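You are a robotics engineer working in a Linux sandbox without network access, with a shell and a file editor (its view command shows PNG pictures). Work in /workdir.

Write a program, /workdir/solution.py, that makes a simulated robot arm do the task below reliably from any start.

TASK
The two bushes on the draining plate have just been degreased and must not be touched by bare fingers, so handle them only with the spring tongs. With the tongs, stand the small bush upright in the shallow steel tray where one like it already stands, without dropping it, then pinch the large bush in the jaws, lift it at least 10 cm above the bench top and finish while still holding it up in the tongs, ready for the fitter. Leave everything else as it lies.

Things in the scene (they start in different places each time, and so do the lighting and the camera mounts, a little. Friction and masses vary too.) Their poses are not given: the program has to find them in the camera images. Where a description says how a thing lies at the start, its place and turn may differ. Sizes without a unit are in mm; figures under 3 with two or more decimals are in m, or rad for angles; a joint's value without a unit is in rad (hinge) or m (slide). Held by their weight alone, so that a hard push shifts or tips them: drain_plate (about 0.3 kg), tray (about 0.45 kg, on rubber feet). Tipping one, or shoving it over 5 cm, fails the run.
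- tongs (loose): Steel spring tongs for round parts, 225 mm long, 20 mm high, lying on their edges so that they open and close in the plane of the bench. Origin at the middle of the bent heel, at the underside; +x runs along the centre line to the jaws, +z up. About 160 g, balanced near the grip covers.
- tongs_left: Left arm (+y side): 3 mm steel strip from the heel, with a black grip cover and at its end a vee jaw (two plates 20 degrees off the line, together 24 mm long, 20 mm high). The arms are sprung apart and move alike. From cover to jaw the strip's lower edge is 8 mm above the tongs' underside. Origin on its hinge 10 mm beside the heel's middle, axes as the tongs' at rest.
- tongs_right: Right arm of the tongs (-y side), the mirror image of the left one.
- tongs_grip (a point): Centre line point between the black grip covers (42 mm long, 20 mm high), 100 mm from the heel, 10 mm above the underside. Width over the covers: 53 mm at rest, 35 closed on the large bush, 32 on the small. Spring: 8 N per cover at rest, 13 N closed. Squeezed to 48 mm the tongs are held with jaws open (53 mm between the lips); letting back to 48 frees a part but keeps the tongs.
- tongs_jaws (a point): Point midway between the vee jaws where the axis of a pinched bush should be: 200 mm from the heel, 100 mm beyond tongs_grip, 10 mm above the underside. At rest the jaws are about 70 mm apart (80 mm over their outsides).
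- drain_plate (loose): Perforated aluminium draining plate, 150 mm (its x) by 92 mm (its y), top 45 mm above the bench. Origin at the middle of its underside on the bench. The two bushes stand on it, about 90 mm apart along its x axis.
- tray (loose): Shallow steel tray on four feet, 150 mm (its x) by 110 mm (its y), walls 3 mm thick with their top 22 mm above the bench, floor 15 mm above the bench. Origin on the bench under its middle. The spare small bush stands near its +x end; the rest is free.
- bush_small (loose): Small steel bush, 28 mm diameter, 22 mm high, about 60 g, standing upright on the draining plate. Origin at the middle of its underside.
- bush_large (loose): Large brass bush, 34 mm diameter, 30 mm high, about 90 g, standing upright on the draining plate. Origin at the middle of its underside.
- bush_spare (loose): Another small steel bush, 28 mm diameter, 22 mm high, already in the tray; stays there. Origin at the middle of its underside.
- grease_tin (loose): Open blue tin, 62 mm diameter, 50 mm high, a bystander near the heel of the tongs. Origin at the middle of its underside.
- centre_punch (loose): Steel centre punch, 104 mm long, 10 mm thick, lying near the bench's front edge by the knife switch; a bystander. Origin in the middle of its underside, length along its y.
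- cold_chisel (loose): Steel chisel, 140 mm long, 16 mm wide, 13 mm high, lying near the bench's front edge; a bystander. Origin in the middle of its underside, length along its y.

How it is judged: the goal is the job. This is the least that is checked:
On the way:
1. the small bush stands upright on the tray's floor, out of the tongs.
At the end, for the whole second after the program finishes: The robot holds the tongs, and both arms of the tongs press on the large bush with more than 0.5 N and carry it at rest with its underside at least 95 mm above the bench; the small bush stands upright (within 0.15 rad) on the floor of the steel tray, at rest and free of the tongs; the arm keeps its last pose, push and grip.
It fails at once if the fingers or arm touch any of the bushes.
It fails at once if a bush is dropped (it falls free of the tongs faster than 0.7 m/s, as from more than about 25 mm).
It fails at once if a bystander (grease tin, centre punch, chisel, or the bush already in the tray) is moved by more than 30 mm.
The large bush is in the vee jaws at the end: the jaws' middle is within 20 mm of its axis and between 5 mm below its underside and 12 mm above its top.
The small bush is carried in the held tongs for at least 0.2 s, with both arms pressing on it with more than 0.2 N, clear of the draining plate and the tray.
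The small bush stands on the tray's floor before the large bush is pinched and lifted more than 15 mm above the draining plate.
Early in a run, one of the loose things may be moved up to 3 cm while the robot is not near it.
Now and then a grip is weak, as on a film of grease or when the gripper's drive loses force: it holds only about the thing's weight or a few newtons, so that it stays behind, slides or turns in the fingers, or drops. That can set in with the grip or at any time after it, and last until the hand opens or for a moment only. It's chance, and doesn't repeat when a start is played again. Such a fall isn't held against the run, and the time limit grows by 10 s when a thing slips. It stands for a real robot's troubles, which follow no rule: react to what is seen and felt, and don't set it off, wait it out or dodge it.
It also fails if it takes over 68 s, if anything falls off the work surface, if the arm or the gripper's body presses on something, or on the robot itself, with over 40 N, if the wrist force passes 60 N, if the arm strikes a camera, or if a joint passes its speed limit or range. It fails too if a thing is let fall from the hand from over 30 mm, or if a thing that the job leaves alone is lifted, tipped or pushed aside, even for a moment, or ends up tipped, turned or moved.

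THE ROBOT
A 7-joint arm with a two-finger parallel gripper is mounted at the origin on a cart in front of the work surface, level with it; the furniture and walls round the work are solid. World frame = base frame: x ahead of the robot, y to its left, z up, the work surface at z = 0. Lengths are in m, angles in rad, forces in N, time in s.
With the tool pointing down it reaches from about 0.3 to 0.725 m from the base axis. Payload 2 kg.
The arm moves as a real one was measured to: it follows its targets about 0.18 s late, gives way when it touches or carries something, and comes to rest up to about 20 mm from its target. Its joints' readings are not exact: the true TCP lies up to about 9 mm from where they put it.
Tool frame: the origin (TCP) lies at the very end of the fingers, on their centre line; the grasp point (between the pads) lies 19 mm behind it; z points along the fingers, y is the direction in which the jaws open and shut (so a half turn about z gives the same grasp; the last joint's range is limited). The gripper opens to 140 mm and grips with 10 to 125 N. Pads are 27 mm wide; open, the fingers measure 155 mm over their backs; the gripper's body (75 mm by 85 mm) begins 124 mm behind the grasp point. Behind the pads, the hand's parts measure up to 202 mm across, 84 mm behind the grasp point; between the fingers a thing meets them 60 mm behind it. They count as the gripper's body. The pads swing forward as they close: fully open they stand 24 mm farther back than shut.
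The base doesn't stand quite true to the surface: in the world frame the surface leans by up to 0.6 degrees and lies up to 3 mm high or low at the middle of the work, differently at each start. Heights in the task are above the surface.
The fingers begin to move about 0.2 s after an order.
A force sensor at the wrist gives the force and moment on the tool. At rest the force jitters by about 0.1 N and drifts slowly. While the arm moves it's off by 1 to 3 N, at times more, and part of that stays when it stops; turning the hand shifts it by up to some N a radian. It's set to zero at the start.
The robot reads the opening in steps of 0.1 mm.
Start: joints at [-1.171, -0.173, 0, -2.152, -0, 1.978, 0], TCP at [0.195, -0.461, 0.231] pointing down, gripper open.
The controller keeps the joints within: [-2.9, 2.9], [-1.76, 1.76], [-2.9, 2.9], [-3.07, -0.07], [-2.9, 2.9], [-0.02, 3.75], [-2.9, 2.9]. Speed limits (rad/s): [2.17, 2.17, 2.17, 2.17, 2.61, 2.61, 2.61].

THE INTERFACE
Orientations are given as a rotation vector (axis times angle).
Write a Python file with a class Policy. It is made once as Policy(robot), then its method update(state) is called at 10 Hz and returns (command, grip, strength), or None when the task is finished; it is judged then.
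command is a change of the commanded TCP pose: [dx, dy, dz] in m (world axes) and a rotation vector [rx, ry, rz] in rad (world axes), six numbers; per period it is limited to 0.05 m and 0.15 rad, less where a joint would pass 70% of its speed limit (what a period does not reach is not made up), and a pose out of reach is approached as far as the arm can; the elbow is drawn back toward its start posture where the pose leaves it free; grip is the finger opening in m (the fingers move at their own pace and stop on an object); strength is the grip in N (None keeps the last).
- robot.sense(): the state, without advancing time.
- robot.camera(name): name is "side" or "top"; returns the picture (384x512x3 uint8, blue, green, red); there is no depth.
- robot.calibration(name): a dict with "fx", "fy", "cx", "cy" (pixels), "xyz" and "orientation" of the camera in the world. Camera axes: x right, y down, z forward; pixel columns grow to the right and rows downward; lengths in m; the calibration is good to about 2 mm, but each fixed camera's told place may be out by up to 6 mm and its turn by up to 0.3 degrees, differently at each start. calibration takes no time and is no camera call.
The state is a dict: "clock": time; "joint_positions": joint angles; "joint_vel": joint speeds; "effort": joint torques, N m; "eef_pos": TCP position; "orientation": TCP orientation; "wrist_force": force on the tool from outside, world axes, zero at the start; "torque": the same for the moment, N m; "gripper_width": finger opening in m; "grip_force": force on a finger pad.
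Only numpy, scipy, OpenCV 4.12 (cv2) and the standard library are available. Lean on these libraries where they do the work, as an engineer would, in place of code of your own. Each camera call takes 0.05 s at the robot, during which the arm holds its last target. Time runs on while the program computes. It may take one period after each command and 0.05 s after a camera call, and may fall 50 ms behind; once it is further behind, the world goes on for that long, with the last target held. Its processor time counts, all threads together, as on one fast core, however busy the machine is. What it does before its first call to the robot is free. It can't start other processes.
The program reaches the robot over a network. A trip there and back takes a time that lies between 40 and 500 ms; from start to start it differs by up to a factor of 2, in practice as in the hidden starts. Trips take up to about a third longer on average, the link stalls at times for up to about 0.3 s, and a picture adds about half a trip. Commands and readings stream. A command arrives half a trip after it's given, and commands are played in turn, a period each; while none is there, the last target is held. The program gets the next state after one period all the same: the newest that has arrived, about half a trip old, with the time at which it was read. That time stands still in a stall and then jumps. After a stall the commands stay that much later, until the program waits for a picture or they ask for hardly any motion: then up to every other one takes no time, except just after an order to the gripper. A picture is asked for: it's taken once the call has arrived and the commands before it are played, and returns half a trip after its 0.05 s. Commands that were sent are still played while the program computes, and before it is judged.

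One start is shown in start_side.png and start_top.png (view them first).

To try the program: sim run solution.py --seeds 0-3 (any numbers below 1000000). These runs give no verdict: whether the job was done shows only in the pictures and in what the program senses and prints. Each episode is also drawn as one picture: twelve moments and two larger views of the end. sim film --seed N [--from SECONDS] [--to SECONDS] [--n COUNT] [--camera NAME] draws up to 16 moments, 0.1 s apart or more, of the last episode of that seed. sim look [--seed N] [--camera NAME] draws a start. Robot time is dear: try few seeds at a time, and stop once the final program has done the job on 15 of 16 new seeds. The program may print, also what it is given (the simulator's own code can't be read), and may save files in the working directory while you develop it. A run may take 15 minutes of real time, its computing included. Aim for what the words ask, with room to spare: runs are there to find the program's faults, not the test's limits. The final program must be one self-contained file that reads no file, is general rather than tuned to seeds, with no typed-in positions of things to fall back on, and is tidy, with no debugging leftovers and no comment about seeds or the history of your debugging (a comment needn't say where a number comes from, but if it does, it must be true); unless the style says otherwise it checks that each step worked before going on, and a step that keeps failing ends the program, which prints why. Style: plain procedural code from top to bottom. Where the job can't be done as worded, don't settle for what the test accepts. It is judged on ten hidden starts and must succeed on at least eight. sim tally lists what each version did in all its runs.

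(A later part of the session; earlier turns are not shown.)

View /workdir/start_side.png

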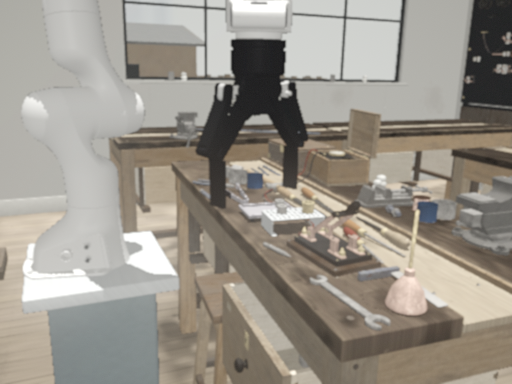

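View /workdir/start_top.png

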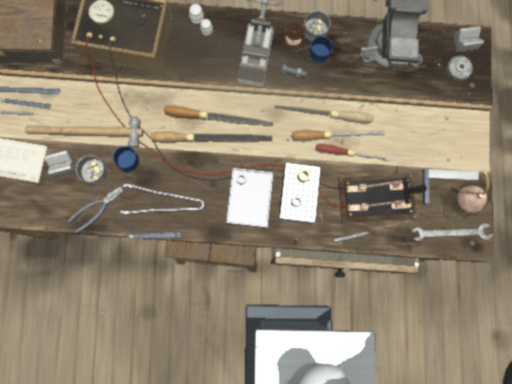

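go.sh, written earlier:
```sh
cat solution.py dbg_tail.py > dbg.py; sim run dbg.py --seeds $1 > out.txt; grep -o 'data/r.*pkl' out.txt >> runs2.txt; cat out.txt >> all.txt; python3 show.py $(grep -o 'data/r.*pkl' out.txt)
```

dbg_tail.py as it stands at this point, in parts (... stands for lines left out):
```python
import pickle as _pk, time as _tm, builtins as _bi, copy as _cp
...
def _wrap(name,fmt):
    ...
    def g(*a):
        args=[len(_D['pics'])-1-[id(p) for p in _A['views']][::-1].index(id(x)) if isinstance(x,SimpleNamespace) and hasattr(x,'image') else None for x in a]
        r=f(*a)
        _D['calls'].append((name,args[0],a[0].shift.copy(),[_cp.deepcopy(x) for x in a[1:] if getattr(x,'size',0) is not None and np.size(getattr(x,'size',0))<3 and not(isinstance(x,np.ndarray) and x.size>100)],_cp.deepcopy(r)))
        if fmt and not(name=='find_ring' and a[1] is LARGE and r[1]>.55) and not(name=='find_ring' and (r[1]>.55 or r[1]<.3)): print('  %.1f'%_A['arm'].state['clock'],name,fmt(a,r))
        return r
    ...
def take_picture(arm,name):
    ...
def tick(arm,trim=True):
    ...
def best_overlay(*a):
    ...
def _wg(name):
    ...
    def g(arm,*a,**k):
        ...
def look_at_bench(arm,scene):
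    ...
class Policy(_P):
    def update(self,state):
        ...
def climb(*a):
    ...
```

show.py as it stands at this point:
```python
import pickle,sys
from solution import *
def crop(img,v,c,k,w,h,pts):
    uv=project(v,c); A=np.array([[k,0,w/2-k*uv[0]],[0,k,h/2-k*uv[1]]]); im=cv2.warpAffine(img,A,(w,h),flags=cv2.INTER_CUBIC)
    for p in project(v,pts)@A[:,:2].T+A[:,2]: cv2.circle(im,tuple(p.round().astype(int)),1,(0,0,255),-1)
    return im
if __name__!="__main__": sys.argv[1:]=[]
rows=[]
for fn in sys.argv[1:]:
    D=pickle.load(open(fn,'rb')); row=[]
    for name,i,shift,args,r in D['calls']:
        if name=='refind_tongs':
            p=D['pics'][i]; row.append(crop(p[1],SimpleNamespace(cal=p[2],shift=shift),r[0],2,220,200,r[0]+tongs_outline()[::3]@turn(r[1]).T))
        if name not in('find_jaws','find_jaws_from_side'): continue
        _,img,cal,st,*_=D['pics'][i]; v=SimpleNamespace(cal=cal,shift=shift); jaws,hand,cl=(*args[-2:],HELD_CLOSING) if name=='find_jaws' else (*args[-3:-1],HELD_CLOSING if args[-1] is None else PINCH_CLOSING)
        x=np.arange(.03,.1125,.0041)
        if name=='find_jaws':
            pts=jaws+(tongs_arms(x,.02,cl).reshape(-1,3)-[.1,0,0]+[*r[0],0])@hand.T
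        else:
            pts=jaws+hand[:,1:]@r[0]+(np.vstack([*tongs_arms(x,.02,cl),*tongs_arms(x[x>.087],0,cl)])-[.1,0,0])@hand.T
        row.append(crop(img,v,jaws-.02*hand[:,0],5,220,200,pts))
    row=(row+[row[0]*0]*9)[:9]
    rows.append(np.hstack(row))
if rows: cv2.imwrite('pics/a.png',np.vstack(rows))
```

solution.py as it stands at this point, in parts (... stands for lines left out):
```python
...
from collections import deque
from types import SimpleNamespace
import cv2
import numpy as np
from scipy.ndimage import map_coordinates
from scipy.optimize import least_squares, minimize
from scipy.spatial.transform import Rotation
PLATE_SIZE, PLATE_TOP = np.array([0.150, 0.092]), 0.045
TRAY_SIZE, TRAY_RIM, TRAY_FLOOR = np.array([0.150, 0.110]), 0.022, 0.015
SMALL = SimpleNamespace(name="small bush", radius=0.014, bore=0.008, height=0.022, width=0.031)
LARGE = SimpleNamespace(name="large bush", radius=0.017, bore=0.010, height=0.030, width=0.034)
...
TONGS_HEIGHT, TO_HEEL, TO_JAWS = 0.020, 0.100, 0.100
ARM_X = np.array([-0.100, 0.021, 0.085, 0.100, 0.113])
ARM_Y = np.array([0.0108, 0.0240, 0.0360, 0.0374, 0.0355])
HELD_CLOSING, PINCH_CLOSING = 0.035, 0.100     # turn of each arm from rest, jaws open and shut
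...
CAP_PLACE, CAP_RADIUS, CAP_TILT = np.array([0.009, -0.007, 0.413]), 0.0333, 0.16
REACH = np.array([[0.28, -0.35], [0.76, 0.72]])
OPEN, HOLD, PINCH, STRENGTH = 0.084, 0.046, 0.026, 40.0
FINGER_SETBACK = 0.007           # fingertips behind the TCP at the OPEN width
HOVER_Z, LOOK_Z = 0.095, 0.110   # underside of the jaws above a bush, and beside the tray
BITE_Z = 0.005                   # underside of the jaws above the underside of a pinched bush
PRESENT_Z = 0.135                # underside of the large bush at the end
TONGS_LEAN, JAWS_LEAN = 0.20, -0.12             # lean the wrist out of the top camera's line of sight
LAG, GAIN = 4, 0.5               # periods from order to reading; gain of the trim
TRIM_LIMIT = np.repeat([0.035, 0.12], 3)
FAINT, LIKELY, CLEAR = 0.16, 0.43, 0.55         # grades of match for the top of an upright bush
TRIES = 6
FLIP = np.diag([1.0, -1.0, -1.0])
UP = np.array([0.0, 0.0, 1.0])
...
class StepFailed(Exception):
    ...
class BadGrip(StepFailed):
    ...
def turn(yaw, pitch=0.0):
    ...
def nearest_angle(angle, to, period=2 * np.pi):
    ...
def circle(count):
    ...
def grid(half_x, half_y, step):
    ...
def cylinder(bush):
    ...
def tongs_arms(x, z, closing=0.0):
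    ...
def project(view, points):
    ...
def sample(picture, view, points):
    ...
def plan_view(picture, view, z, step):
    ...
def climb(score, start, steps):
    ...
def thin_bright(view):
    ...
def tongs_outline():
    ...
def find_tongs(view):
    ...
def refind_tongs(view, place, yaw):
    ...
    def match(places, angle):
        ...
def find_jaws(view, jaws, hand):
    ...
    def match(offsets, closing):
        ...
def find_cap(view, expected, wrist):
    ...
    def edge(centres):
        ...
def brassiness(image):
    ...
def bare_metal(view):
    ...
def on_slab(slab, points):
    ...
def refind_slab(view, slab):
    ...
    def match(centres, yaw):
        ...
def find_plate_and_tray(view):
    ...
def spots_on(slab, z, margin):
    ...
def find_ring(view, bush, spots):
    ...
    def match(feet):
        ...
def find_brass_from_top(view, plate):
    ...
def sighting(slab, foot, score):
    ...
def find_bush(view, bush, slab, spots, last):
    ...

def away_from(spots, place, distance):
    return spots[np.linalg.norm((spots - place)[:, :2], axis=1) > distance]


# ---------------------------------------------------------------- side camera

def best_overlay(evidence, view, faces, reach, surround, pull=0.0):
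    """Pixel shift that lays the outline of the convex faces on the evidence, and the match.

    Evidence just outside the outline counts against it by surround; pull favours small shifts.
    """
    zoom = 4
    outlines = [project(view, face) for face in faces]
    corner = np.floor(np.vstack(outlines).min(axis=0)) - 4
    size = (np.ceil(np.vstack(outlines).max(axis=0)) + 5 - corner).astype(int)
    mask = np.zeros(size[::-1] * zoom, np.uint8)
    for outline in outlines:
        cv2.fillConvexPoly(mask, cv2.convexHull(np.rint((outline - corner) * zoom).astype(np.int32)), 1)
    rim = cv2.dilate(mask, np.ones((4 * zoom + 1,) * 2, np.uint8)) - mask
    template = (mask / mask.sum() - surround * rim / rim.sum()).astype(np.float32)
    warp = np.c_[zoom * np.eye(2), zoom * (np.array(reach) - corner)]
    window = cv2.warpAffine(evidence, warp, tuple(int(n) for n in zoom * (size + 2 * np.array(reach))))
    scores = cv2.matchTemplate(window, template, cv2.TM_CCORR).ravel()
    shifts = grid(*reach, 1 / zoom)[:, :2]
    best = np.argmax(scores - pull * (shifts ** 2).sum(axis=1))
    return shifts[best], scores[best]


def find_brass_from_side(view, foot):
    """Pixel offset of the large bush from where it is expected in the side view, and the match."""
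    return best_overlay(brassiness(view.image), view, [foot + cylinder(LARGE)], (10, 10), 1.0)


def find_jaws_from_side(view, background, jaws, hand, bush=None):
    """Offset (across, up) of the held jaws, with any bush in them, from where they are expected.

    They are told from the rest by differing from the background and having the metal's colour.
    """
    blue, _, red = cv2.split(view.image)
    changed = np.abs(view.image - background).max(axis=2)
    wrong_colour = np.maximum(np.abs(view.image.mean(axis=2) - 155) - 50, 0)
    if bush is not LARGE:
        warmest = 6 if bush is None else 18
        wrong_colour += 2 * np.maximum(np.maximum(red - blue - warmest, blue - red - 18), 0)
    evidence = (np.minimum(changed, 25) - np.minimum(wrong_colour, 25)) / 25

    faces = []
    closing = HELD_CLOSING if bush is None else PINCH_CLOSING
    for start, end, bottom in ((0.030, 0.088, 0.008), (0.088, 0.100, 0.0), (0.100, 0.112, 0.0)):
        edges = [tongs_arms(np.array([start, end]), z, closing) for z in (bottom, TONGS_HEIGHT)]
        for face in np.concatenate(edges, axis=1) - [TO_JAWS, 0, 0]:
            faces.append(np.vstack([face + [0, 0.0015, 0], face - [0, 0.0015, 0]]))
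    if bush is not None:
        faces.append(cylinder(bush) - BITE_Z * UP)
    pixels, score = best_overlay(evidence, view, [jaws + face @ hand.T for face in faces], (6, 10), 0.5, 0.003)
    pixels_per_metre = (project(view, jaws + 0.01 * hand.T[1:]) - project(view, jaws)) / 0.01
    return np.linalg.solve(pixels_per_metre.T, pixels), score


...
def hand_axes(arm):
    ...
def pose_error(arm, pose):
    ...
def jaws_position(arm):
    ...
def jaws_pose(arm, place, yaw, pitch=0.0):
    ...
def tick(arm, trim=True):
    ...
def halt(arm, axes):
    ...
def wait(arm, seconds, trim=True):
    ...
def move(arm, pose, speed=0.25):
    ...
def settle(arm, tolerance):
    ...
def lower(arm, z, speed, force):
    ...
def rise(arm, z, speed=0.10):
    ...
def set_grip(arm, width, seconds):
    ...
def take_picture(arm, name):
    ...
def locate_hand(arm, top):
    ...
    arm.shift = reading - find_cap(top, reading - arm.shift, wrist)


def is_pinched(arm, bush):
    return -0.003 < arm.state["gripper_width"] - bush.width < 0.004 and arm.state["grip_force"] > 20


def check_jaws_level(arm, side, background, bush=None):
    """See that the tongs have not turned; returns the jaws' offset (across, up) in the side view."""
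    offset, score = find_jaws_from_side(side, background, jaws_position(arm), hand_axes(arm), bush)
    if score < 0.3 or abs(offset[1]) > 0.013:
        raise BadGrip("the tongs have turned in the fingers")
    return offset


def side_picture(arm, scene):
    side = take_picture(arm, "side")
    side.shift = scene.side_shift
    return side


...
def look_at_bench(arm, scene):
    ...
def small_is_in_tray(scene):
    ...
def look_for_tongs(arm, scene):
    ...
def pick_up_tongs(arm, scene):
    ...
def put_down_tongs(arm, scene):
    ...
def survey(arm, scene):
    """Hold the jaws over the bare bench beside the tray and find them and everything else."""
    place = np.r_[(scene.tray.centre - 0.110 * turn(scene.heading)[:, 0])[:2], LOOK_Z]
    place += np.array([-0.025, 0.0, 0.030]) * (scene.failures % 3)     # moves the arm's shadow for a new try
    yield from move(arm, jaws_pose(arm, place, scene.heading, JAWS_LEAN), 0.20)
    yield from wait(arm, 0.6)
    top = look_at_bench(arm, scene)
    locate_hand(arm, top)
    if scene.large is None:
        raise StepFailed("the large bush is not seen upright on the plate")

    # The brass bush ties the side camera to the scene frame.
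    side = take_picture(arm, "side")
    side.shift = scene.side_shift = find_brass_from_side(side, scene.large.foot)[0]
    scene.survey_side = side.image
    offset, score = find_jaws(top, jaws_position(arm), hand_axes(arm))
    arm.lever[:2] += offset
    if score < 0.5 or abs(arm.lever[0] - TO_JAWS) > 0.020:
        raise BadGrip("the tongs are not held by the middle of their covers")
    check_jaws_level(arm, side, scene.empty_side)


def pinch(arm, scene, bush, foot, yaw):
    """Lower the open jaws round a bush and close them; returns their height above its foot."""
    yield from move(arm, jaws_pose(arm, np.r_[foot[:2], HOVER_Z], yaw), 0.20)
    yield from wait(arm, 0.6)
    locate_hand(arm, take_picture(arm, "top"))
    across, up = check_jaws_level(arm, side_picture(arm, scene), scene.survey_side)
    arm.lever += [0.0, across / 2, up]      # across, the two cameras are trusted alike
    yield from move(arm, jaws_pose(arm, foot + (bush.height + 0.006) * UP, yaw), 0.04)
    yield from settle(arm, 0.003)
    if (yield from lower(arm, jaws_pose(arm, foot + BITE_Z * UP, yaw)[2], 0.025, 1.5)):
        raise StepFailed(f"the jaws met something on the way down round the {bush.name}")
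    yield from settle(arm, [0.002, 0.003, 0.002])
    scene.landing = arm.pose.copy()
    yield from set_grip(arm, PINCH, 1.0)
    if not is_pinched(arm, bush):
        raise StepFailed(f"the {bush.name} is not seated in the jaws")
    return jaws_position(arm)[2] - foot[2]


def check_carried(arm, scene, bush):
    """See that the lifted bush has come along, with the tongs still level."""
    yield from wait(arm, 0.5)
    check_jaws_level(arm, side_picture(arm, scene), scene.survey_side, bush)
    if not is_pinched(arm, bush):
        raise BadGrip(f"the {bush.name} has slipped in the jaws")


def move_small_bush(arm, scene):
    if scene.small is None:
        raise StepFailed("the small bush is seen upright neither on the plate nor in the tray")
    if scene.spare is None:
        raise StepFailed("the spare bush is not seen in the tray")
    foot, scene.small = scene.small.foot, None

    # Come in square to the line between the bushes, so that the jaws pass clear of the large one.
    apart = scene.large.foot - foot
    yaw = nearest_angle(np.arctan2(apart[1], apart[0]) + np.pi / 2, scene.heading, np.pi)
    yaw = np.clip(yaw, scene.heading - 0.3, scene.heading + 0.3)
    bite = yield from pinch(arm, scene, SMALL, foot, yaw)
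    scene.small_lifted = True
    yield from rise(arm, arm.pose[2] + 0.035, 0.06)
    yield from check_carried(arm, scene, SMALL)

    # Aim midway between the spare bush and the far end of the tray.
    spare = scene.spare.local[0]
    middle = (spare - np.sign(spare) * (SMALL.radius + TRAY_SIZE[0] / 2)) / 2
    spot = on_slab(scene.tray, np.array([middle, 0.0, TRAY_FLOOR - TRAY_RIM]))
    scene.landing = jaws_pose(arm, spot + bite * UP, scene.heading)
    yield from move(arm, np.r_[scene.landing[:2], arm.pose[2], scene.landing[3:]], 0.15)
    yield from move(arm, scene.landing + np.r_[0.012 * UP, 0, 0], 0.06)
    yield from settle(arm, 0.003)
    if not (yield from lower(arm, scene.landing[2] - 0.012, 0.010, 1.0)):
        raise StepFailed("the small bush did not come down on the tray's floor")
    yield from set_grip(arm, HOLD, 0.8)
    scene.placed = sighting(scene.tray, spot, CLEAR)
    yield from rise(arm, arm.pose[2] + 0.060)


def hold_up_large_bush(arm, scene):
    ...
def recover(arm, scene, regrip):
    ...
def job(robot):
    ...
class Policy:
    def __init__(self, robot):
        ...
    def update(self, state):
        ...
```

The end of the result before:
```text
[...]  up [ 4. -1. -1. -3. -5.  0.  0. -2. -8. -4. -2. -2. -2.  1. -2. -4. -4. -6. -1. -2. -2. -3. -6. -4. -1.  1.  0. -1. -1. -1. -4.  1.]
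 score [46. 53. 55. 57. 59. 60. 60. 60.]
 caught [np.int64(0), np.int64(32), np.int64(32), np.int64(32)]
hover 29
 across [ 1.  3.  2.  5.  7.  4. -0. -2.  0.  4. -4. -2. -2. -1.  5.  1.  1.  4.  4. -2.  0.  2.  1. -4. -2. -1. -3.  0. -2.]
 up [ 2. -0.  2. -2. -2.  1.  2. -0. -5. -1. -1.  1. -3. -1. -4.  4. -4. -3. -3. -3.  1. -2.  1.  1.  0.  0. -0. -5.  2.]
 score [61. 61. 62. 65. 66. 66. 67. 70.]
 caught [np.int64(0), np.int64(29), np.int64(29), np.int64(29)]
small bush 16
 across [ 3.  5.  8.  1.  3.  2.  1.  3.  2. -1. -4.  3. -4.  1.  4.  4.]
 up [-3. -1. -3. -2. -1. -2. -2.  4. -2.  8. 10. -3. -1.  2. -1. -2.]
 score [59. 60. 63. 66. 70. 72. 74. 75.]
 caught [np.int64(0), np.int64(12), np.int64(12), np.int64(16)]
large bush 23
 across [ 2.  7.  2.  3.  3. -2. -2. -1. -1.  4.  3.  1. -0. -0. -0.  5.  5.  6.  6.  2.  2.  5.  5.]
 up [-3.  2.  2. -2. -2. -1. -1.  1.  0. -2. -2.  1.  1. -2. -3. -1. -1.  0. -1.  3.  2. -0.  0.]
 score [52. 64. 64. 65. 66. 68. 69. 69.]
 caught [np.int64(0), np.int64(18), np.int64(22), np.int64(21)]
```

```bash
cd /workdir; cat > t13.py <<'E'
import pickle,sys,time
from solution import *
np.set_printoptions(precision=0,suppress=True,linewidth=220)
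V=lambda im,c,s:SimpleNamespace(image=im.astype(np.float32),cal=c,shift=s)
import solution
bo=solution.best_overlay
solution.best_overlay=lambda e,v,f,r,s,p=0:bo(e,v,f,(4,2),s,p)
for fn in open('runs2.txt').read().split():
    D=pickle.load(open(fn,'rb')); prev=None
    for name,i,shift,args,r in D['calls']:
        p=D['pics'][i]
        if name=='find_jaws_from_side':
            j,H,b=args[-3:]; b=b and (SMALL if b.name==SMALL.name else LARGE)
            if prev=='find_jaws': sv=p[1].astype(np.float32)
            if b:
                t=time.process_time()
                o=[]
                for a in(-.7,-.45,-.3,-.15,0,.15,.3,.45,.7):
                    H2=H@turn(0,a); o.append(find_jaws_from_side(V(p[1],p[2],shift),sv,j+(H2-H)@[.1,0,0],H2,b)[1])
                print(b.name,np.array(o)*100,round(time.process_time()-t,2))
        prev=name
E
python3 t13.py | sort
```

```text
large bush [  7. -18.   9.  59.  84.  67.  34.  19.  21.] 0.27
large bush [  8. -11.  14.  56.  76.  66.  37.  21.  21.] 0.29
large bush [  8. -12.  15.  58.  76.  65.  37.  21.  22.] 0.31
large bush [ -2. -20.  24.  61.  69.  54.  39.  32.  34.] 0.3
large bush [ -6. -18.  27.  61.  69.  55.  37.  31.  35.] 0.31
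large bush [ -6. -19.  26.  65.  71.  59.  39.  32.  33.] 0.35
large bush [ 1. 15. 25. 54. 73. 60. 31.  8. 27.] 0.32
large bush [ 10. -19.   6.  60.  84.  68.  34.  20.  20.] 0.27
large bush [ 2. -7. 31. 60. 70. 57. 43. 37. 32.] 0.3
large bush [ 3. 17. 26. 56. 74. 60. 29.  8. 27.] 0.31
large bush [ 5.  9. 32. 50. 69. 60. 36. 15. 32.] 0.35
large bush [ 5. -0. 27. 61. 69. 58. 43. 36. 30.] 0.3
large bush [ 7. 11. 29. 53. 69. 56. 34. 16. 34.] 0.35
large bush [-10.  14.  38.  59.  64.  61.  32.   4.  11.] 0.33
large bush [-10.  15.  39.  61.  64.  60.  34.   5.  12.] 0.32
large bush [-14.  -3.  24.  60.  74.  59.  38.  28.  17.] 0.28
large bush [-14.  -4.  25.  61.  74.  59.  39.  28.  17.] 0.29
large bush [12.  8. 35. 59. 66. 56. 42. 34. 33.] 0.31
large bush [12.  9. 36. 58. 65. 56. 42. 34. 33.] 0.31
large bush [21. -2. 20. 57. 69. 60. 46. 43. 40.] 0.31
large bush [22. -1. 20. 57. 68. 60. 46. 43. 40.] 0.31
large bush [23. 12. 41. 53. 52. 49. 46. 46. 44.] 0.37
large bush [29. 29. 44. 63. 75. 62. 28.  9. 40.] 0.36
small bush [ 1. 29. 28. 60. 72. 65. 43. 31. 21.] 0.38
small bush [ 2. 15. 38. 63. 74. 64. 37. 26.  6.] 0.36
small bush [ 3. 42. 17. 55. 86. 63. 43. 48. 52.] 0.37
small bush [ 4. 26. 21. 59. 78. 53. 26. 27.  9.] 0.32
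small bush [-1. 32. 17. 57. 92. 64. 21. 36. 30.] 0.27
small bush [-10.  28.  48.  64.  87.  62.  37.  34.  25.] 0.31
small bush [-10.  45.  55.  69.  66.  46.  44.  32.  25.] 0.28
small bush [-13.   1.  22.  50.  80.  58.  30.  24.  13.] 0.36
small bush [-15.  -7.   8.  57.  75.  53.  38.  39.  42.] 0.32
small bush [-18.  25.  43.  66.  89.  62.  33.  31.  18.] 0.29
small bush [-3. 15. 22. 53. 59. 54. 45. 48. 30.] 0.32
small bush [-7. 21. 40. 64. 79. 59. 38. 40. 31.] 0.31
small bush [-9. -8. 15. 63. 92. 71. 35. 17. 14.] 0.32
small bush [-9. 41. 56. 67. 56. 51. 43. 25. 15.] 0.31
small bush [-9. 43. 53. 67. 61. 42. 37. 26. 14.] 0.31
small bush [11.  7. 49. 63. 70. 56. 35. 28. 29.] 0.31
```

```bash
cd /workdir; python3 - <<'E'
s=open('solution.py').read()
def between(a,b,new):
    global s
    i=s.index(a); j=s.index(b,i); s=s[:i]+new+s[j:]
def rep(a,b):
    global s
    assert a in s,a
    s=s.replace(a,b)
rep("surround, pull=0.0)","surround)"); rep(" by surround; pull favours small shifts."," with the weight surround.")
between("    scores = cv2.matchTemplate","def find_brass_from_side",'''    _, score, _, cell = cv2.minMaxLoc(cv2.matchTemplate(window, template, cv2.TM_CCORR))
    return np.array(cell) / zoom - reach, score


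''')
rep("jaws, hand, bush=None):\n    \"\"\"Offset (across","jaws, hand, bush=None):\n    \"\"\"Offset (across")
rep("    pixels, score = best_overlay(evidence, view, [jaws + face @ hand.T for face in faces], (6, 10), 0.5, 0.003)","    reach = (6, 8) if bush is None else (4, 2)\n    pixels, score = best_overlay(evidence, view, [jaws + face @ hand.T for face in faces], reach, 0.5)")
between("def check_jaws_level(","def side_picture(",'''def check_open_jaws(arm, side, background):
    """See that the tongs have not turned; returns the jaws' offset (across, up) in the side view."""
    offset, score = find_jaws_from_side(side, background, jaws_position(arm), hand_axes(arm))
    if score < 0.35 or abs(offset[1]) > 0.013:
        raise BadGrip("the tongs have turned in the fingers")
    return offset


''')
s=s.replace("check_jaws_level(arm, side,","check_open_jaws(arm, side,").replace("across, up = check_jaws_level","across, up = check_open_jaws")
between("def check_carried(","def move_small_bush",'''def check_carried(arm, scene, bush):
    """See that the lifted bush has come along, and that level tongs fit better than drooping ones."""
    yield from wait(arm, 0.5)
    side = side_picture(arm, scene)
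    scores = []
    for droop in (0.0, 0.3, 0.5, 0.8):
        axes = hand_axes(arm) @ turn(0.0, droop)
        jaws = jaws_position(arm) + (axes - hand_axes(arm)) @ arm.lever
        scores.append(find_jaws_from_side(side, scene.survey_side, jaws, axes, bush)[1])
    if scores[0] < max(0.35, *scores[1:]):
        raise BadGrip(f"the tongs have turned in the fingers under the {bush.name}")
    if not is_pinched(arm, bush):
        raise BadGrip(f"the {bush.name} has slipped in the jaws")


''')
open('solution.py','w').write(s)
t=open('dbg_tail.py').read()
t=t.replace("if fmt and","if name=='find_jaws_from_side' and len(a)>4:\n            _A.setdefault('sc',[]).append(r)\n            if len(_A['sc'])==4: print('  carried',_A['sc'][0][0]*1e3,[round(x[1],2) for x in _A.pop('sc')])\n            else: _D['calls'].pop() if len(_A['sc'])>1 else 0\n            if 'sc' not in _A: _D['calls'].pop()\n        elif fmt and")
open('dbg_tail.py','w').write(t)
t=open('show.py').read()
t=t.replace("(*args[-3:-1],HELD_CLOSING if args[-1] is None else PINCH_CLOSING)","((*args[-3:-1],PINCH_CLOSING) if isinstance(args[-1],SimpleNamespace) else (*args[-2:],HELD_CLOSING))")
open('show.py','w').write(t)
E
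sed -n '1,60p;/^# -* arm/,$p' solution.py
```

```bash
cd /workdir; sh go.sh 23,30-36; grep -v -E "set_grip|lower.*False|find_tongs|drawn" out.txt
```

```text
"""Stand the small bush in the tray with the spring tongs, then hold up the large one.

Things are located in the "scene" frame: x and y as the top camera sees them, z above the bench.
The arm's readings differ from it by arm.shift, which is measured on the dark cap of the wrist
(x, y) and by touching the bench (z). The "hand" frame sits at the TCP, x along the tongs, z up.
A pose is [x, y, z, yaw, pitch] of the hand, in the arm's readings.
"""
from collections import deque
from types import SimpleNamespace

import cv2
import numpy as np
from scipy.ndimage import map_coordinates
from scipy.optimize import least_squares, minimize
from scipy.spatial.transform import Rotation

PLATE_SIZE, PLATE_TOP = np.array([0.150, 0.092]), 0.045
TRAY_SIZE, TRAY_RIM, TRAY_FLOOR = np.array([0.150, 0.110]), 0.022, 0.015
SMALL = SimpleNamespace(name="small bush", radius=0.014, bore=0.008, height=0.022, width=0.031)
LARGE = SimpleNamespace(name="large bush", radius=0.017, bore=0.010, height=0.030, width=0.034)

# The tongs, measured from the middle of the grip covers at their underside.
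TONGS_HEIGHT, TO_HEEL, TO_JAWS = 0.020, 0.100, 0.100
ARM_X = np.array([-0.100, 0.021, 0.085, 0.100, 0.113])
ARM_Y = np.array([0.0108, 0.0240, 0.0360, 0.0374, 0.0355])
HELD_CLOSING, PINCH_CLOSING = 0.035, 0.100     # turn of each arm from rest, jaws open and shut

# The dark disc on top of the wrist, from the TCP in the axes of the link that carries it.
CAP_PLACE, CAP_RADIUS, CAP_TILT = np.array([0.009, -0.007, 0.413]), 0.0333, 0.16

REACH = np.array([[0.28, -0.35], [0.76, 0.72]])
OPEN, HOLD, PINCH, STRENGTH = 0.084, 0.046, 0.026, 40.0
FINGER_SETBACK = 0.007           # fingertips behind the TCP at the OPEN width
HOVER_Z, LOOK_Z = 0.095, 0.110   # underside of the jaws above a bush, and beside the tray
BITE_Z = 0.005                   # underside of the jaws above the underside of a pinched bush
PRESENT_Z = 0.135                # underside of the large bush at the end
TONGS_LEAN, JAWS_LEAN = 0.20, -0.12             # lean the wrist out of the top camera's line of sight
LAG, GAIN = 4, 0.5               # periods from order to reading; gain of the trim
TRIM_LIMIT = np.repeat([0.035, 0.12], 3)
FAINT, LIKELY, CLEAR = 0.16, 0.43, 0.55         # grades of match for the top of an upright bush
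TRIES = 6

FLIP = np.diag([1.0, -1.0, -1.0])
UP = np.array([0.0, 0.0, 1.0])

cv2.setNumThreads(1)


class StepFailed(Exception):
    """A step did not work and can be tried again."""


class BadGrip(StepFailed):
    """The tongs have to be picked up afresh."""


# ---------------------------------------------------------------- geometry

def turn(yaw, pitch=0.0):
    return Rotation.from_euler("ZY", [yaw, pitch]).as_matrix()
# ---------------------------------------------------------------- arm

def hand_axes(arm):
    return Rotation.from_rotvec(arm.state["orientation"]).as_matrix() @ FLIP


def pose_error(arm, pose):
    rotation = Rotation.from_matrix(turn(*pose[3:]) @ hand_axes(arm).T).as_rotvec()
    return np.r_[pose[:3] - arm.state["eef_pos"], rotation]


def jaws_position(arm):
    """Scene position of the underside of the jaws."""
    return arm.state["eef_pos"] - arm.shift + hand_axes(arm) @ arm.lever


def jaws_pose(arm, place, yaw, pitch=0.0):
    """Pose that puts the underside of the jaws at a place in the scene."""
    return np.r_[place + arm.shift - turn(yaw, pitch) @ arm.lever, yaw, pitch]


def tick(arm, trim=True):
    """One period. While the arm moves slowly, its friction and sag are trimmed out.

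    Trim that is still on its way to the arm is taken off the error, so that it does not overshoot.
    """
    arm.trail.append(arm.pose.copy())
    arm.trims.append(arm.trim)
    travel = np.ptp(arm.trail, axis=0)
    if trim and arm.fresh and travel[:3].max() < 0.025 and travel[3:].max() < 0.05:
        error = pose_error(arm, arm.trail[-1 - LAG]) - (arm.trim - arm.trims[0])
        arm.trim = (arm.trim + GAIN * error).clip(-TRIM_LIMIT, TRIM_LIMIT)
    position = arm.pose[:3] + arm.trim[:3]
    rotation = Rotation.from_rotvec(arm.trim[3:]) * Rotation.from_matrix(turn(*arm.pose[3:]) @ FLIP)
    command = np.r_[position - arm.sent[0], (rotation * arm.sent[1].inv()).as_rotvec()]
    arm.sent = position, rotation
    state = yield command, arm.grip, STRENGTH
    arm.fresh, arm.state = state["clock"] > arm.state["clock"], state
    arm.slack = arm.slack + 1 if state["grip_force"] < 5 else 0
    if arm.watch_grip and arm.slack >= 2:
        raise StepFailed("the fingers no longer squeeze the tongs")


def halt(arm, axes):
    """Along these axes, make the arm's present position its target."""
    arm.pose = arm.pose.copy()
    arm.pose[axes] = arm.state["eef_pos"][axes]
    arm.trail.extend([arm.pose.copy()] * arm.trail.maxlen)


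def wait(arm, seconds, trim=True):
    for _ in range(round(seconds * 10)):
        yield from tick(arm, trim)


def move(arm, pose, speed=0.25):
    """Straight, smooth move with the given mean speed."""
    start, change = arm.pose, pose - arm.pose
    seconds = 0.3 + max(np.linalg.norm(change[:3]) / speed, np.abs(change[3:]).max() / 1.0)
    for u in np.linspace(0, 1, int(seconds * 10) + 2)[1:]:
        arm.pose = start + change * u * u * (3 - 2 * u)
        yield from tick(arm)


def settle(arm, tolerance):
    """Wait until the jaws are on target to within (along, across, up), with the hand level."""
    for _ in range(30):
        yield from tick(arm)
        error = pose_error(arm, arm.pose)
        at_jaws = error[:3] @ hand_axes(arm) + np.cross(error[3:] @ hand_axes(arm), arm.lever)
        if (np.abs(at_jaws) < tolerance).all() and np.linalg.norm(error[3:]) < 0.025:
            return
    if np.linalg.norm(at_jaws) > 0.008:
        raise StepFailed("the arm does not reach its target")


def lower(arm, z, speed, force):
    """Go straight down to the reading z. Stops and returns True on meeting the given force."""
    forces = [arm.state["wrist_force"][2]] * 3
    for _ in range(int((arm.pose[2] - z) / speed * 10) + LAG + 1):
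        arm.pose = np.r_[arm.pose[:2], max(z, arm.pose[2] - speed / 10), arm.pose[3:]]
        yield from tick(arm)
        forces.append(arm.state["wrist_force"][2])
        if np.mean(forces[-2:]) - np.median(forces[-16:-2]) > force:
            halt(arm, [2])
            return True
    return False


def rise(arm, z, speed=0.10):
    yield from move(arm, np.r_[arm.pose[:2], max(z, arm.pose[2]), arm.pose[3:]], speed)


def set_grip(arm, width, seconds):
    for arm.grip in np.linspace(arm.grip, width, round(seconds * 10) + 1)[1:]:
        yield from tick(arm, trim=False)
    yield from wait(arm, 0.5, trim=False)


def take_picture(arm, name):
    image = arm.robot.camera(name).astype(np.float32)
    arm.state = arm.robot.sense()
    return SimpleNamespace(image=image, cal=arm.robot.calibration(name), shift=np.zeros(2))


def locate_hand(arm, top):
    wrist = hand_axes(arm) @ turn(arm.state["joint_positions"][6])
    reading = arm.state["eef_pos"] + wrist @ CAP_PLACE
    arm.shift = reading - find_cap(top, reading - arm.shift, wrist)


def is_pinched(arm, bush):
    return -0.003 < arm.state["gripper_width"] - bush.width < 0.004 and arm.state["grip_force"] > 20


def check_open_jaws(arm, side, background):
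    """See that the tongs have not turned; returns the jaws' offset (across, up) in the side view."""
    offset, score = find_jaws_from_side(side, background, jaws_position(arm), hand_axes(arm))
    if score < 0.35 or abs(offset[1]) > 0.013:
        raise BadGrip("the tongs have turned in the fingers")
    return offset


def side_picture(arm, scene):
    side = take_picture(arm, "side")
    side.shift = scene.side_shift
    return side


# ---------------------------------------------------------------- steps of the job

def look_at_bench(arm, scene):
    top = take_picture(arm, "top")
    if scene.plate is None:
        scene.plate, scene.tray = find_plate_and_tray(top)
    else:
        scene.plate, scene.tray = refind_slab(top, scene.plate), refind_slab(top, scene.tray)
    towards = scene.plate.centre - scene.tray.centre
    scene.heading = nearest_angle(scene.tray.yaw + np.pi / 2, np.arctan2(towards[1], towards[0]), np.pi)

    brass = find_brass_from_top(top, scene.plate)
    on_plate = away_from(spots_on(scene.plate, PLATE_TOP, 0.012), brass, 0.035)
    in_tray = spots_on(scene.tray, TRAY_FLOOR, 0.017)
    scene.large = find_bush(top, LARGE, scene.plate, brass + grid(0.005, 0.005, 0.001), scene.large)
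    scene.small = find_bush(top, SMALL, scene.plate, on_plate, scene.small)
    if scene.small_lifted:
        scene.placed = find_bush(top, SMALL, scene.tray, away_from(in_tray, scene.spare.foot, 0.026), scene.placed)
    else:
        scene.spare = find_bush(top, SMALL, scene.tray, in_tray, scene.spare)
    return top


def small_is_in_tray(scene):
    return scene.placed is not None and (scene.small is None or scene.placed.score > scene.small.score)


def look_for_tongs(arm, scene):
    """From above the plate, where the arm hides the tongs from neither camera."""
    yield from move(arm, np.r_[scene.plate.centre[:2], 0.20, arm.pose[3], 0.0], 0.30)
    place, yaw = find_tongs(take_picture(arm, "top"))
    scene.empty_side = take_picture(arm, "side").image
    bearing = np.arctan2(place[1], place[0])
    yaw = nearest_angle(yaw, bearing)
    if abs(yaw - bearing) > 2.8:
        raise StepFailed("the tongs lie beyond the range of the wrist")
    scene.tongs = place, yaw


def pick_up_tongs(arm, scene):
    arm.grip, arm.lever = OPEN, np.zeros(3)
    if scene.tongs is None:
        yield from look_for_tongs(arm, scene)
    (place, yaw), scene.tongs = scene.tongs, None

    # Look again from close above: the tongs may have been moved meanwhile.
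    yield from move(arm, jaws_pose(arm, place + 0.060 * UP, yaw, TONGS_LEAN * np.sign(np.sin(yaw))))
    yield from wait(arm, 0.6)
    top = take_picture(arm, "top")
    locate_hand(arm, top)
    scene.tongs = place, yaw = refind_tongs(top, place, yaw)

    # Feel for the bench with the fingertips, back off it and close.
    yield from move(arm, jaws_pose(arm, place + 0.028 * UP, yaw), 0.06)
    yield from settle(arm, 0.004)
    if not (yield from lower(arm, -0.030, 0.020, 2.5)) or arm.pose[2] + FINGER_SETBACK > 0.016:
        raise StepFailed("the fingers did not come down on the bench")
    arm.shift[2] = arm.pose[2] + FINGER_SETBACK
    arm.pose[2] = arm.shift[2]
    arm.trim = arm.trim + np.r_[0.007 * UP, np.zeros(3)]
    yield from set_grip(arm, HOLD, 0.8)
    scene.tongs_pose = arm.pose.copy()
    arm.lever = hand_axes(arm).T @ (TO_JAWS * turn(yaw)[:, 0] + (arm.shift[2] - arm.state["eef_pos"][2]) * UP)
    arm.holding = arm.watch_grip = True
    yield from rise(arm, arm.shift[2] + 0.085)


def put_down_tongs(arm, scene):
    """Lay the tongs back where they were picked up, which also levels them."""
    if np.linalg.norm((arm.pose - scene.tongs_pose)[:2]) > 0.020:
        yield from rise(arm, 0.150, 0.15)
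        yield from move(arm, np.r_[scene.tongs_pose[:2], 0.150, scene.tongs_pose[3:]])
    yield from move(arm, scene.tongs_pose + np.r_[0.030 * UP, 0, 0], 0.12)
    yield from lower(arm, scene.tongs_pose[2], 0.030, 8.0)


def survey(arm, scene):
    """Hold the jaws over the bare bench beside the tray and find them and everything else."""
    place = np.r_[(scene.tray.centre - 0.110 * turn(scene.heading)[:, 0])[:2], LOOK_Z]
    place += np.array([-0.025, 0.0, 0.030]) * (scene.failures % 3)     # moves the arm's shadow for a new try
    yield from move(arm, jaws_pose(arm, place, scene.heading, JAWS_LEAN), 0.20)
    yield from wait(arm, 0.6)
    top = look_at_bench(arm, scene)
    locate_hand(arm, top)
    if scene.large is None:
        raise StepFailed("the large bush is not seen upright on the plate")

    # The brass bush ties the side camera to the scene frame.
    side = take_picture(arm, "side")
    side.shift = scene.side_shift = find_brass_from_side(side, scene.large.foot)[0]
    scene.survey_side = side.image
    offset, score = find_jaws(top, jaws_position(arm), hand_axes(arm))
    arm.lever[:2] += offset
    if score < 0.5 or abs(arm.lever[0] - TO_JAWS) > 0.020:
        raise BadGrip("the tongs are not held by the middle of their covers")
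    check_open_jaws(arm, side, scene.empty_side)


def pinch(arm, scene, bush, foot, yaw):
    """Lower the open jaws round a bush and close them; returns their height above its foot."""
    yield from move(arm, jaws_pose(arm, np.r_[foot[:2], HOVER_Z], yaw), 0.20)
    yield from wait(arm, 0.6)
    locate_hand(arm, take_picture(arm, "top"))
    across, up = check_open_jaws(arm, side_picture(arm, scene), scene.survey_side)
    arm.lever += [0.0, across / 2, up]      # across, the two cameras are trusted alike
    yield from move(arm, jaws_pose(arm, foot + (bush.height + 0.006) * UP, yaw), 0.04)
    yield from settle(arm, 0.003)
    if (yield from lower(arm, jaws_pose(arm, foot + BITE_Z * UP, yaw)[2], 0.025, 1.5)):
        raise StepFailed(f"the jaws met something on the way down round the {bush.name}")
    yield from settle(arm, [0.002, 0.003, 0.002])
    scene.landing = arm.pose.copy()
    yield from set_grip(arm, PINCH, 1.0)
    if not is_pinched(arm, bush):
        raise StepFailed(f"the {bush.name} is not seated in the jaws")
    return jaws_position(arm)[2] - foot[2]


def check_carried(arm, scene, bush):
    """See that the lifted bush has come along, and that level tongs fit better than drooping ones."""
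    yield from wait(arm, 0.5)
    side = side_picture(arm, scene)
    scores = []
    for droop in (0.0, 0.3, 0.5, 0.8):
        axes = hand_axes(arm) @ turn(0.0, droop)
        jaws = jaws_position(arm) + (axes - hand_axes(arm)) @ arm.lever
        scores.append(find_jaws_from_side(side, scene.survey_side, jaws, axes, bush)[1])
    if scores[0] < max(0.35, *scores[1:]):
        raise BadGrip(f"the tongs have turned in the fingers under the {bush.name}")
    if not is_pinched(arm, bush):
        raise BadGrip(f"the {bush.name} has slipped in the jaws")


def move_small_bush(arm, scene):
    if scene.small is None:
        raise StepFailed("the small bush is seen upright neither on the plate nor in the tray")
    if scene.spare is None:
        raise StepFailed("the spare bush is not seen in the tray")
    foot, scene.small = scene.small.foot, None

    # Come in square to the line between the bushes, so that the jaws pass clear of the large one.
    apart = scene.large.foot - foot
    yaw = nearest_angle(np.arctan2(apart[1], apart[0]) + np.pi / 2, scene.heading, np.pi)
    yaw = np.clip(yaw, scene.heading - 0.3, scene.heading + 0.3)
    bite = yield from pinch(arm, scene, SMALL, foot, yaw)
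    scene.small_lifted = True
    yield from rise(arm, arm.pose[2] + 0.035, 0.06)
    yield from check_carried(arm, scene, SMALL)

    # Aim midway between the spare bush and the far end of the tray.
    spare = scene.spare.local[0]
    middle = (spare - np.sign(spare) * (SMALL.radius + TRAY_SIZE[0] / 2)) / 2
    spot = on_slab(scene.tray, np.array([middle, 0.0, TRAY_FLOOR - TRAY_RIM]))
    scene.landing = jaws_pose(arm, spot + bite * UP, scene.heading)
    yield from move(arm, np.r_[scene.landing[:2], arm.pose[2], scene.landing[3:]], 0.15)
    yield from move(arm, scene.landing + np.r_[0.012 * UP, 0, 0], 0.06)
    yield from settle(arm, 0.003)
    if not (yield from lower(arm, scene.landing[2] - 0.012, 0.010, 1.0)):
        raise StepFailed("the small bush did not come down on the tray's floor")
    yield from set_grip(arm, HOLD, 0.8)
    scene.placed = sighting(scene.tray, spot, CLEAR)
    yield from rise(arm, arm.pose[2] + 0.060)


def hold_up_large_bush(arm, scene):
    foot, scene.large = scene.large.foot, None
    yield from pinch(arm, scene, LARGE, foot, scene.heading)
    yield from rise(arm, arm.pose[2] + PRESENT_Z - PLATE_TOP, 0.07)
    yield from check_carried(arm, scene, LARGE)
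    yield from check_carried(arm, scene, LARGE)      # again, in case it is slipping slowly


def recover(arm, scene, regrip):
    """Get back to a safe state: bush set down, and if the grip is bad, tongs laid down too."""
    arm.watch_grip = False
    halt(arm, [0, 1, 2])
    yield from wait(arm, 0.3, trim=False)
    if arm.grip < HOLD:
        if arm.state["gripper_width"] > PINCH + 0.002 and arm.state["gripper_width"] < HOLD - 0.004:
            yield from move(arm, np.r_[scene.landing[:2], arm.pose[2], scene.landing[3:]], 0.15)
            yield from move(arm, np.r_[scene.landing[:2], min(arm.pose[2], scene.landing[2] + 0.010),
                                       scene.landing[3:]], 0.06)
            yield from lower(arm, scene.landing[2], 0.015, 5.0)
        yield from set_grip(arm, HOLD, 0.6)
    if arm.holding and (regrip or arm.state["grip_force"] < 5):
        if arm.state["grip_force"] > 0.5:
            yield from put_down_tongs(arm, scene)
        elif np.linalg.norm((arm.pose - scene.tongs_pose)[:2]) > 0.020:
            scene.tongs = None
        arm.holding = False
        yield from set_grip(arm, OPEN, 0.4)
    yield from rise(arm, LOOK_Z if arm.holding or scene.tongs is None else 0.060)
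    arm.watch_grip = arm.holding


def job(robot):
    state = yield
    rotation = Rotation.from_rotvec(state["orientation"])
    ahead = rotation.as_matrix()[:, 0]
    pose = np.r_[state["eef_pos"], np.arctan2(ahead[1], ahead[0]), 0.0]
    arm = SimpleNamespace(robot=robot, state=state, fresh=True, pose=pose, sent=(pose[:3], rotation),
                          trail=deque([pose] * (LAG + 2), maxlen=LAG + 2),
                          trim=np.zeros(6), trims=deque(maxlen=LAG + 1),
                          shift=np.zeros(3), lever=np.zeros(3),
                          grip=OPEN, holding=False, watch_grip=False, slack=0)
    scene = SimpleNamespace(plate=None, tongs=None, large=None, small=None, spare=None, placed=None,
                            small_lifted=False)

    for scene.failures in range(TRIES):
        try:
            if scene.plate is None:
                look_at_bench(arm, scene)
            if not arm.holding:
                yield from pick_up_tongs(arm, scene)
            yield from survey(arm, scene)
            if not small_is_in_tray(scene):
                yield from move_small_bush(arm, scene)
                yield from survey(arm, scene)
                if not small_is_in_tray(scene):
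                    raise StepFailed("the small bush is not seen upright in the tray")
            yield from hold_up_large_bush(arm, scene)
            print("Done: the small bush is in the tray and the large one is held up.")
            return
        except StepFailed as failure:
            print(f"At {arm.state['clock']:.1f} s: {failure}.")
            yield from recover(arm, scene, isinstance(failure, BadGrip))
    print(f"Giving up after {TRIES} failed tries.")


class Policy:
    def __init__(self, robot):
        self.job = job(robot)
        next(self.job)

    def update(self, state):
        try:
            return self.job.send(state)
        except StopIteration:
            return None
```

```text
seed 23: ran (42.38 s, 0.79 s of it while the program computed)
  peaks (forces smoothed over 0.04 s; joint_speed as a share of its limit): {'wrist_N': 9.66, 'joint_speed': 0.45}
  printed:
      0.1 look large[500.6   6.2] 0.77 small[436.8  22.2] 0.85 spare[524.8 196.3] 0.90
      9.0 lower 1.9s True jaws [544.6 387.1  -1.4] w84.0 f2.6 dF [ 0.9 -2.2  5.7]
      13.0 find_ring small bush [433.7  24.6  45. ] 0.39
      13.0 find_ring small bush [433.9  24.8  45. ] 0.39
      13.0 look large[500.5   6.1] 0.72 small[436.9  21.8] 0.85 spare[525.  196.3] 0.90
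      13.3 find_jaws [-1.5  1.7] 0.87 lever[100.    0.    2.2]
      13.3 find_jaws_from_side [-0.9 -2.4] 0.57
      16.0 find_jaws_from_side [ 3.5 -3.4] 0.68
      carried [-0.8  5.5] [0.6, 0.37, 0.24, 0.15]
      26.4 lower 1.7s True jaws [456.6 193.7  19.6] w30.8 f39.8 dF [ 0.4 -0.5  1.6]
      30.4 find_ring small bush [421.8  19.5  45. ] 0.36
      30.4 find_ring small bush [457.1 180.8  15. ] 0.45
      30.4 look large[500.6   6.1] 0.74 spare[525.  196.3] 0.90 placed[457.1 180.8] 0.45
      30.7 find_jaws [5.5 0.8] 0.84 lever[98.5  3.4 -1.3]
      30.7 find_jaws_from_side [-4.2  2.6] 0.55
      33.4 find_jaws_from_side [-1.4  0.1] 0.68
      carried [ 4.3 -0.2] [0.66, 0.28, 0.16, 0.31]
      carried [ 2.9 -0.8] [0.67, 0.3, 0.19, 0.31]
    Done: the small bush is in the tray and the large one is held up.
    data/r17917126.pkl
    END w34.0 f38.6
seed 30: ran (42.47 s, 0.91 s of it while the program computed)
  peaks (forces smoothed over 0.04 s; joint_speed as a share of its limit): {'wrist_N': 7.28, 'joint_speed': 0.5}
  printed:
      0.1 look large[455.6  44.6] 0.60 small[524.8  24.9] 0.78 spare[558.9 187. ] 0.81
      9.2 lower 2.0s True jaws [485.5 434.6  -5.3] w84.0 f5.2 dF [ 2.  -1.6  9.4]
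      13.0 look large[455.6  44.5] 0.59 small[524.9  24.6] 0.81 spare[558.8 187.2] 0.79
      13.4 find_jaws [ 1.9 -2.4] 0.97 lever[100.    0.1  -0.5]
      13.4 find_jaws_from_side [ 2.4 -3.5] 0.82
      16.1 find_jaws_from_side [ 3.5 -1.6] 0.86
      carried [ 5.  -1.7] [0.93, 0.18, 0.38, 0.24]
      27.0 lower 1.8s True jaws [491.5 191.8  16.3] w30.5 f40.0 dF [ 0.1 -0.6  1.7]
      31.0 look large[455.5  44.6] 0.59 spare[558.8 187.2] 0.79 placed[492.8 185.9] 0.78
      31.2 find_jaws [2.  1.6] 0.96 lever[101.9  -0.5  -2.1]
      31.2 find_jaws_from_side [-0.1 -1.6] 0.77
      33.7 find_jaws_from_side [ 1.5 -0.8] 0.87
      carried [-1.4  0.8] [0.69, 0.21, -0.19, 0.24]
      carried [ 1.4 -0.8] [0.69, 0.22, -0.2, 0.2]
    Done: the small bush is in the tray and the large one is held up.
    data/r17960447.pkl
    END w33.5 f39.2
seed 31: ran (47.65 s, 0.94 s of it while the program computed)
  peaks (forces smoothed over 0.04 s; joint_speed as a share of its limit): {'wrist_N': 10.79, 'joint_speed': 0.54}
  printed:
      0.1 look large[546.3  47.7] 0.78 small[463.6  58.4] 0.73 spare[593.5 193.2] 0.77
      10.6 lower 1.8s True jaws [514.2 424.7  -1.2] w84.0 f5.0 dF [0.1 5.2 9.3]
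      18.2 look large[546.3  47.7] 0.76 small[465.9  57.3] 0.75 spare[593.9 193.6] 0.78
      18.4 find_jaws [ 6.2 -0.2] 0.96 lever[100.  -0.   1.]
      18.4 find_jaws_from_side [-1.8 -2.5] 0.62
      21.2 find_jaws_from_side [-2.2  1.5] 0.64
      carried [ 0.8 -1.5] [0.7, 0.26, 0.26, 0.12]
      31.7 lower 1.5s True jaws [528.5 227.4  21.8] w30.5 f40.0 dF [-0.2 -0.2  2. ]
      35.7 look large[546.4  47.9] 0.76 spare[593.9 193.6] 0.78 placed[531.3 233.4] 0.81
      35.9 find_jaws [-0.4 -1.1] 0.97 lever[106.2  -1.4   2.5]
      35.9 find_jaws_from_side [-0.1 -3.3] 0.68
      38.7 find_jaws_from_side [-3.  -1.3] 0.52
      carried [ 5.4 -1. ] [0.83, 0.35, 0.24, 0.35]
      carried [ 4.7 -0.9] [0.82, 0.34, 0.24, 0.35]
    Done: the small bush is in the tray and the large one is held up.
    data/r17942650.pkl
    END w33.5 f39.3
seed 32: ran (45.51 s, 1.0 s of it while the program computed)
  peaks (forces smoothed over 0.04 s; joint_speed as a share of its limit): {'wrist_N': 7.33, 'joint_speed': 0.53}
  printed:
      0.1 look large[459.8  62.2] 0.67 small[519.5  70.7] 0.65 spare[567.1 192.9] 0.65
      9.7 lower 1.9s True jaws [490.7 382.3  -2.1] w84.0 f2.8 dF [-2.8  1.1  5.7]
      15.7 look large[460.   62.4] 0.71 small[519.4  70.2] 0.68 spare[567.1 192.9] 0.65
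      16.0 find_jaws [4.4 0.7] 0.97 lever[100.   -0.   -2.5]
      16.0 find_jaws_from_side [-2.1 -3. ] 0.56
      18.6 find_jaws_from_side [-1.7  0.2] 0.63
      carried [ 1.7 -2.5] [0.7, 0.45, 0.4, 0.15]
      29.6 lower 1.8s True jaws [498.5 216.9  19.3] w30.7 f40.3 dF [-0.3 -0.2  1.7]
      33.7 look large[459.7  62.5] 0.71 spare[567.1 192.9] 0.65 placed[500.9 216.6] 0.66
      34.0 find_jaws [-5.3 -1.5] 0.96 lever[104.4  -0.1  -2.3]
      34.0 find_jaws_from_side [ 2.2 -5.2] 0.54
      36.6 find_jaws_from_side [ 7.5 -3.8] 0.66
      carried [12.3  4. ] [0.55, 0.47, 0.37, 0.36]
      carried [12.3  4. ] [0.55, 0.47, 0.36, 0.34]
    Done: the small bush is in the tray and the large one is held up.
    data/r17980069.pkl
    END w33.6 f39.3
seed 33: ran (12.21 s, 0.59 s of it while the program computed)
  peaks (forces smoothed over 0.04 s; joint_speed as a share of its limit): {'wrist_N': 1.34, 'joint_speed': 0.3}
  printed:
      0.1 look large[525.9  35.2] 0.82 small[470.2  18.4] 0.85 spare[520.8 152.1] 0.87
    At 2.9 s: the tongs lie beyond the range of the wrist.
    At 4.4 s: the tongs lie beyond the range of the wrist.
    At 5.8 s: the tongs lie beyond the range of the wrist.
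    At 7.3 s: the tongs lie beyond the range of the wrist.
    At 8.7 s: the tongs lie beyond the range of the wrist.
    At 10.2 s: the tongs lie beyond the range of the wrist.
    Giving up after 6 failed tries.
    data/r18020267.pkl
    END w84.0 f0.0
seed 34: ran (46.83 s, 0.69 s of it while the program computed)
  peaks (forces smoothed over 0.04 s; joint_speed as a share of its limit): {'wrist_N': 8.01, 'joint_speed': 0.53}
  printed:
      0.1 look large[493.1  10.8] 0.72 small[562.1  16.3] 0.77 spare[578.5 165.6] 0.77
      10.1 lower 2.1s True jaws [472.  372.4  -6.1] w84.0 f3.6 dF [-3.   1.7  7. ]
      16.7 look large[493.   10.8] 0.79 small[562.2  16. ] 0.77 spare[578.6 165.6] 0.78
      16.9 find_jaws [1.2 1.6] 0.97 lever[100.    0.   -1.9]
      16.9 find_jaws_from_side [ 0.8 -0.9] 0.53
      19.6 find_jaws_from_side [-1.6  0.9] 0.61
      carried [-0.8 -1.3] [0.85, 0.27, 0.33, 0.05]
      31.2 lower 1.7s True jaws [511.4 165.7  19.8] w30.2 f39.6 dF [ 0.2 -0.3  1.2]
      35.2 look large[493.1  10.9] 0.79 spare[578.6 165.6] 0.78 placed[512.5 163.4] 0.77
      35.5 find_jaws [-1.5 -0.2] 0.96 lever[101.2   0.8  -1. ]
      35.5 find_jaws_from_side [ 3.4 -2.8] 0.62
      38.2 find_jaws_from_side [ 3.1 -1.1] 0.66
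      carried [ 3.9 -0.5] [0.65, 0.32, 0.2, 0.3]
      carried [ 3.1 -0.4] [0.65, 0.32, 0.2, 0.28]
    Done: the small bush is in the tray and the large one is held up.
    data/r18106104.pkl
    END w33.2 f39.8
seed 35: ran (42.57 s, 0.79 s of it while the program computed)
  peaks (forces smoothed over 0.04 s; joint_speed as a share of its limit): {'wrist_N': 7.56, 'joint_speed': 0.44}
  printed:
      0.1 find_ring small bush [544.5  27.   45. ] 0.53
      0.1 look large[472.7  14.9] 0.92 small[544.5  27. ] 0.53 spare[534.1 214.6] 0.63
      9.2 lower 1.9s True jaws [511.  404.4  -2.1] w84.0 f2.3 dF [ 1.  -2.7  5.8]
      13.0 look large[473.   14.9] 0.93 small[549.4  23.4] 0.55 spare[534.1 214.9] 0.62
      13.2 find_jaws [7.8 2.6] 0.89 lever[100.    0.1  -0.6]
      13.2 find_jaws_from_side [-1.  -0.7] 0.64
      15.9 find_jaws_from_side [-5.9  1.4] 0.71
      carried [-0.8 -2. ] [0.81, 0.32, 0.48, 0.43]
      26.8 lower 1.7s True jaws [468.9 205.7  19.7] w30.8 f40.4 dF [-0.1 -0.5  1.4]
      30.7 look large[472.7  14.8] 0.93 spare[534.1 214.9] 0.62 placed[466.8 203.5] 0.66
      30.9 find_jaws [-1.6  1.2] 0.87 lever[107.8  -0.3   0.8]
      30.9 find_jaws_from_side [ 1.6 -2.6] 0.61
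      33.7 find_jaws_from_side [ 0.  -0.7] 0.72
      carried [ 3.2 -2.4] [0.63, 0.32, 0.23, 0.35]
      carried [ 1.6 -2.2] [0.62, 0.35, 0.23, 0.34]
    Done: the small bush is in the tray and the large one is held up.
    data/r18102509.pkl
    END w33.7 f39.2
seed 36: ran (43.41 s, 0.86 s of it while the program computed)
  peaks (forces smoothed over 0.04 s; joint_speed as a share of its limit): {'wrist_N': 8.82, 'joint_speed': 0.5}
  printed:
      0.1 look large[485.9  26. ] 0.79 small[428.9  -3.5] 0.70 spare[548.5 182. ] 0.79
      9.3 lower 2.0s True jaws [510.8 372.1  -2.7] w84.0 f3.4 dF [ 1.4 -2.   7.2]
      13.2 look large[486.2  25.8] 0.83 small[428.6  -3.6] 0.75 spare[548.2 181.8] 0.84
      13.5 find_jaws [ 1.7 -1.3] 0.96 lever[100.    0.    0.2]
      13.5 find_jaws_from_side [ 3.4 -3.5] 0.76
      16.4 find_jaws_from_side [ 4.8 -1.5] 0.81
      carried [ 4.8 -1.7] [0.86, 0.28, 0.2, 0.1]
      27.7 lower 1.9s True jaws [479.5 189.   18.7] w30.6 f40.1 dF [-0.  -0.3  2.2]
      31.6 look large[486.2  25.9] 0.82 spare[548.2 181.8] 0.84 placed[481.  186.3] 0.86
      31.9 find_jaws [ 3.4 -0.3] 0.96 lever[101.7   1.1  -1.3]
      31.9 find_jaws_from_side [-2.7 -0.5] 0.79
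      34.5 find_jaws_from_side [-2.4  1. ] 0.66
      carried [-0.8  1.5] [0.73, 0.31, 0.17, 0.35]
      carried [1.6 0.5] [0.73, 0.32, 0.16, 0.34]
    Done: the small bush is in the tray and the large one is held up.
    data/r18117150.pkl
    END w33.6 f39.2
8 run
Traceback (most recent call last):
  File "/workdir/show.py", line 22, in <module>
    row=(row+[row[0]*0]*9)[:9]
              ~~~^^^
IndexError: list index out of range
```

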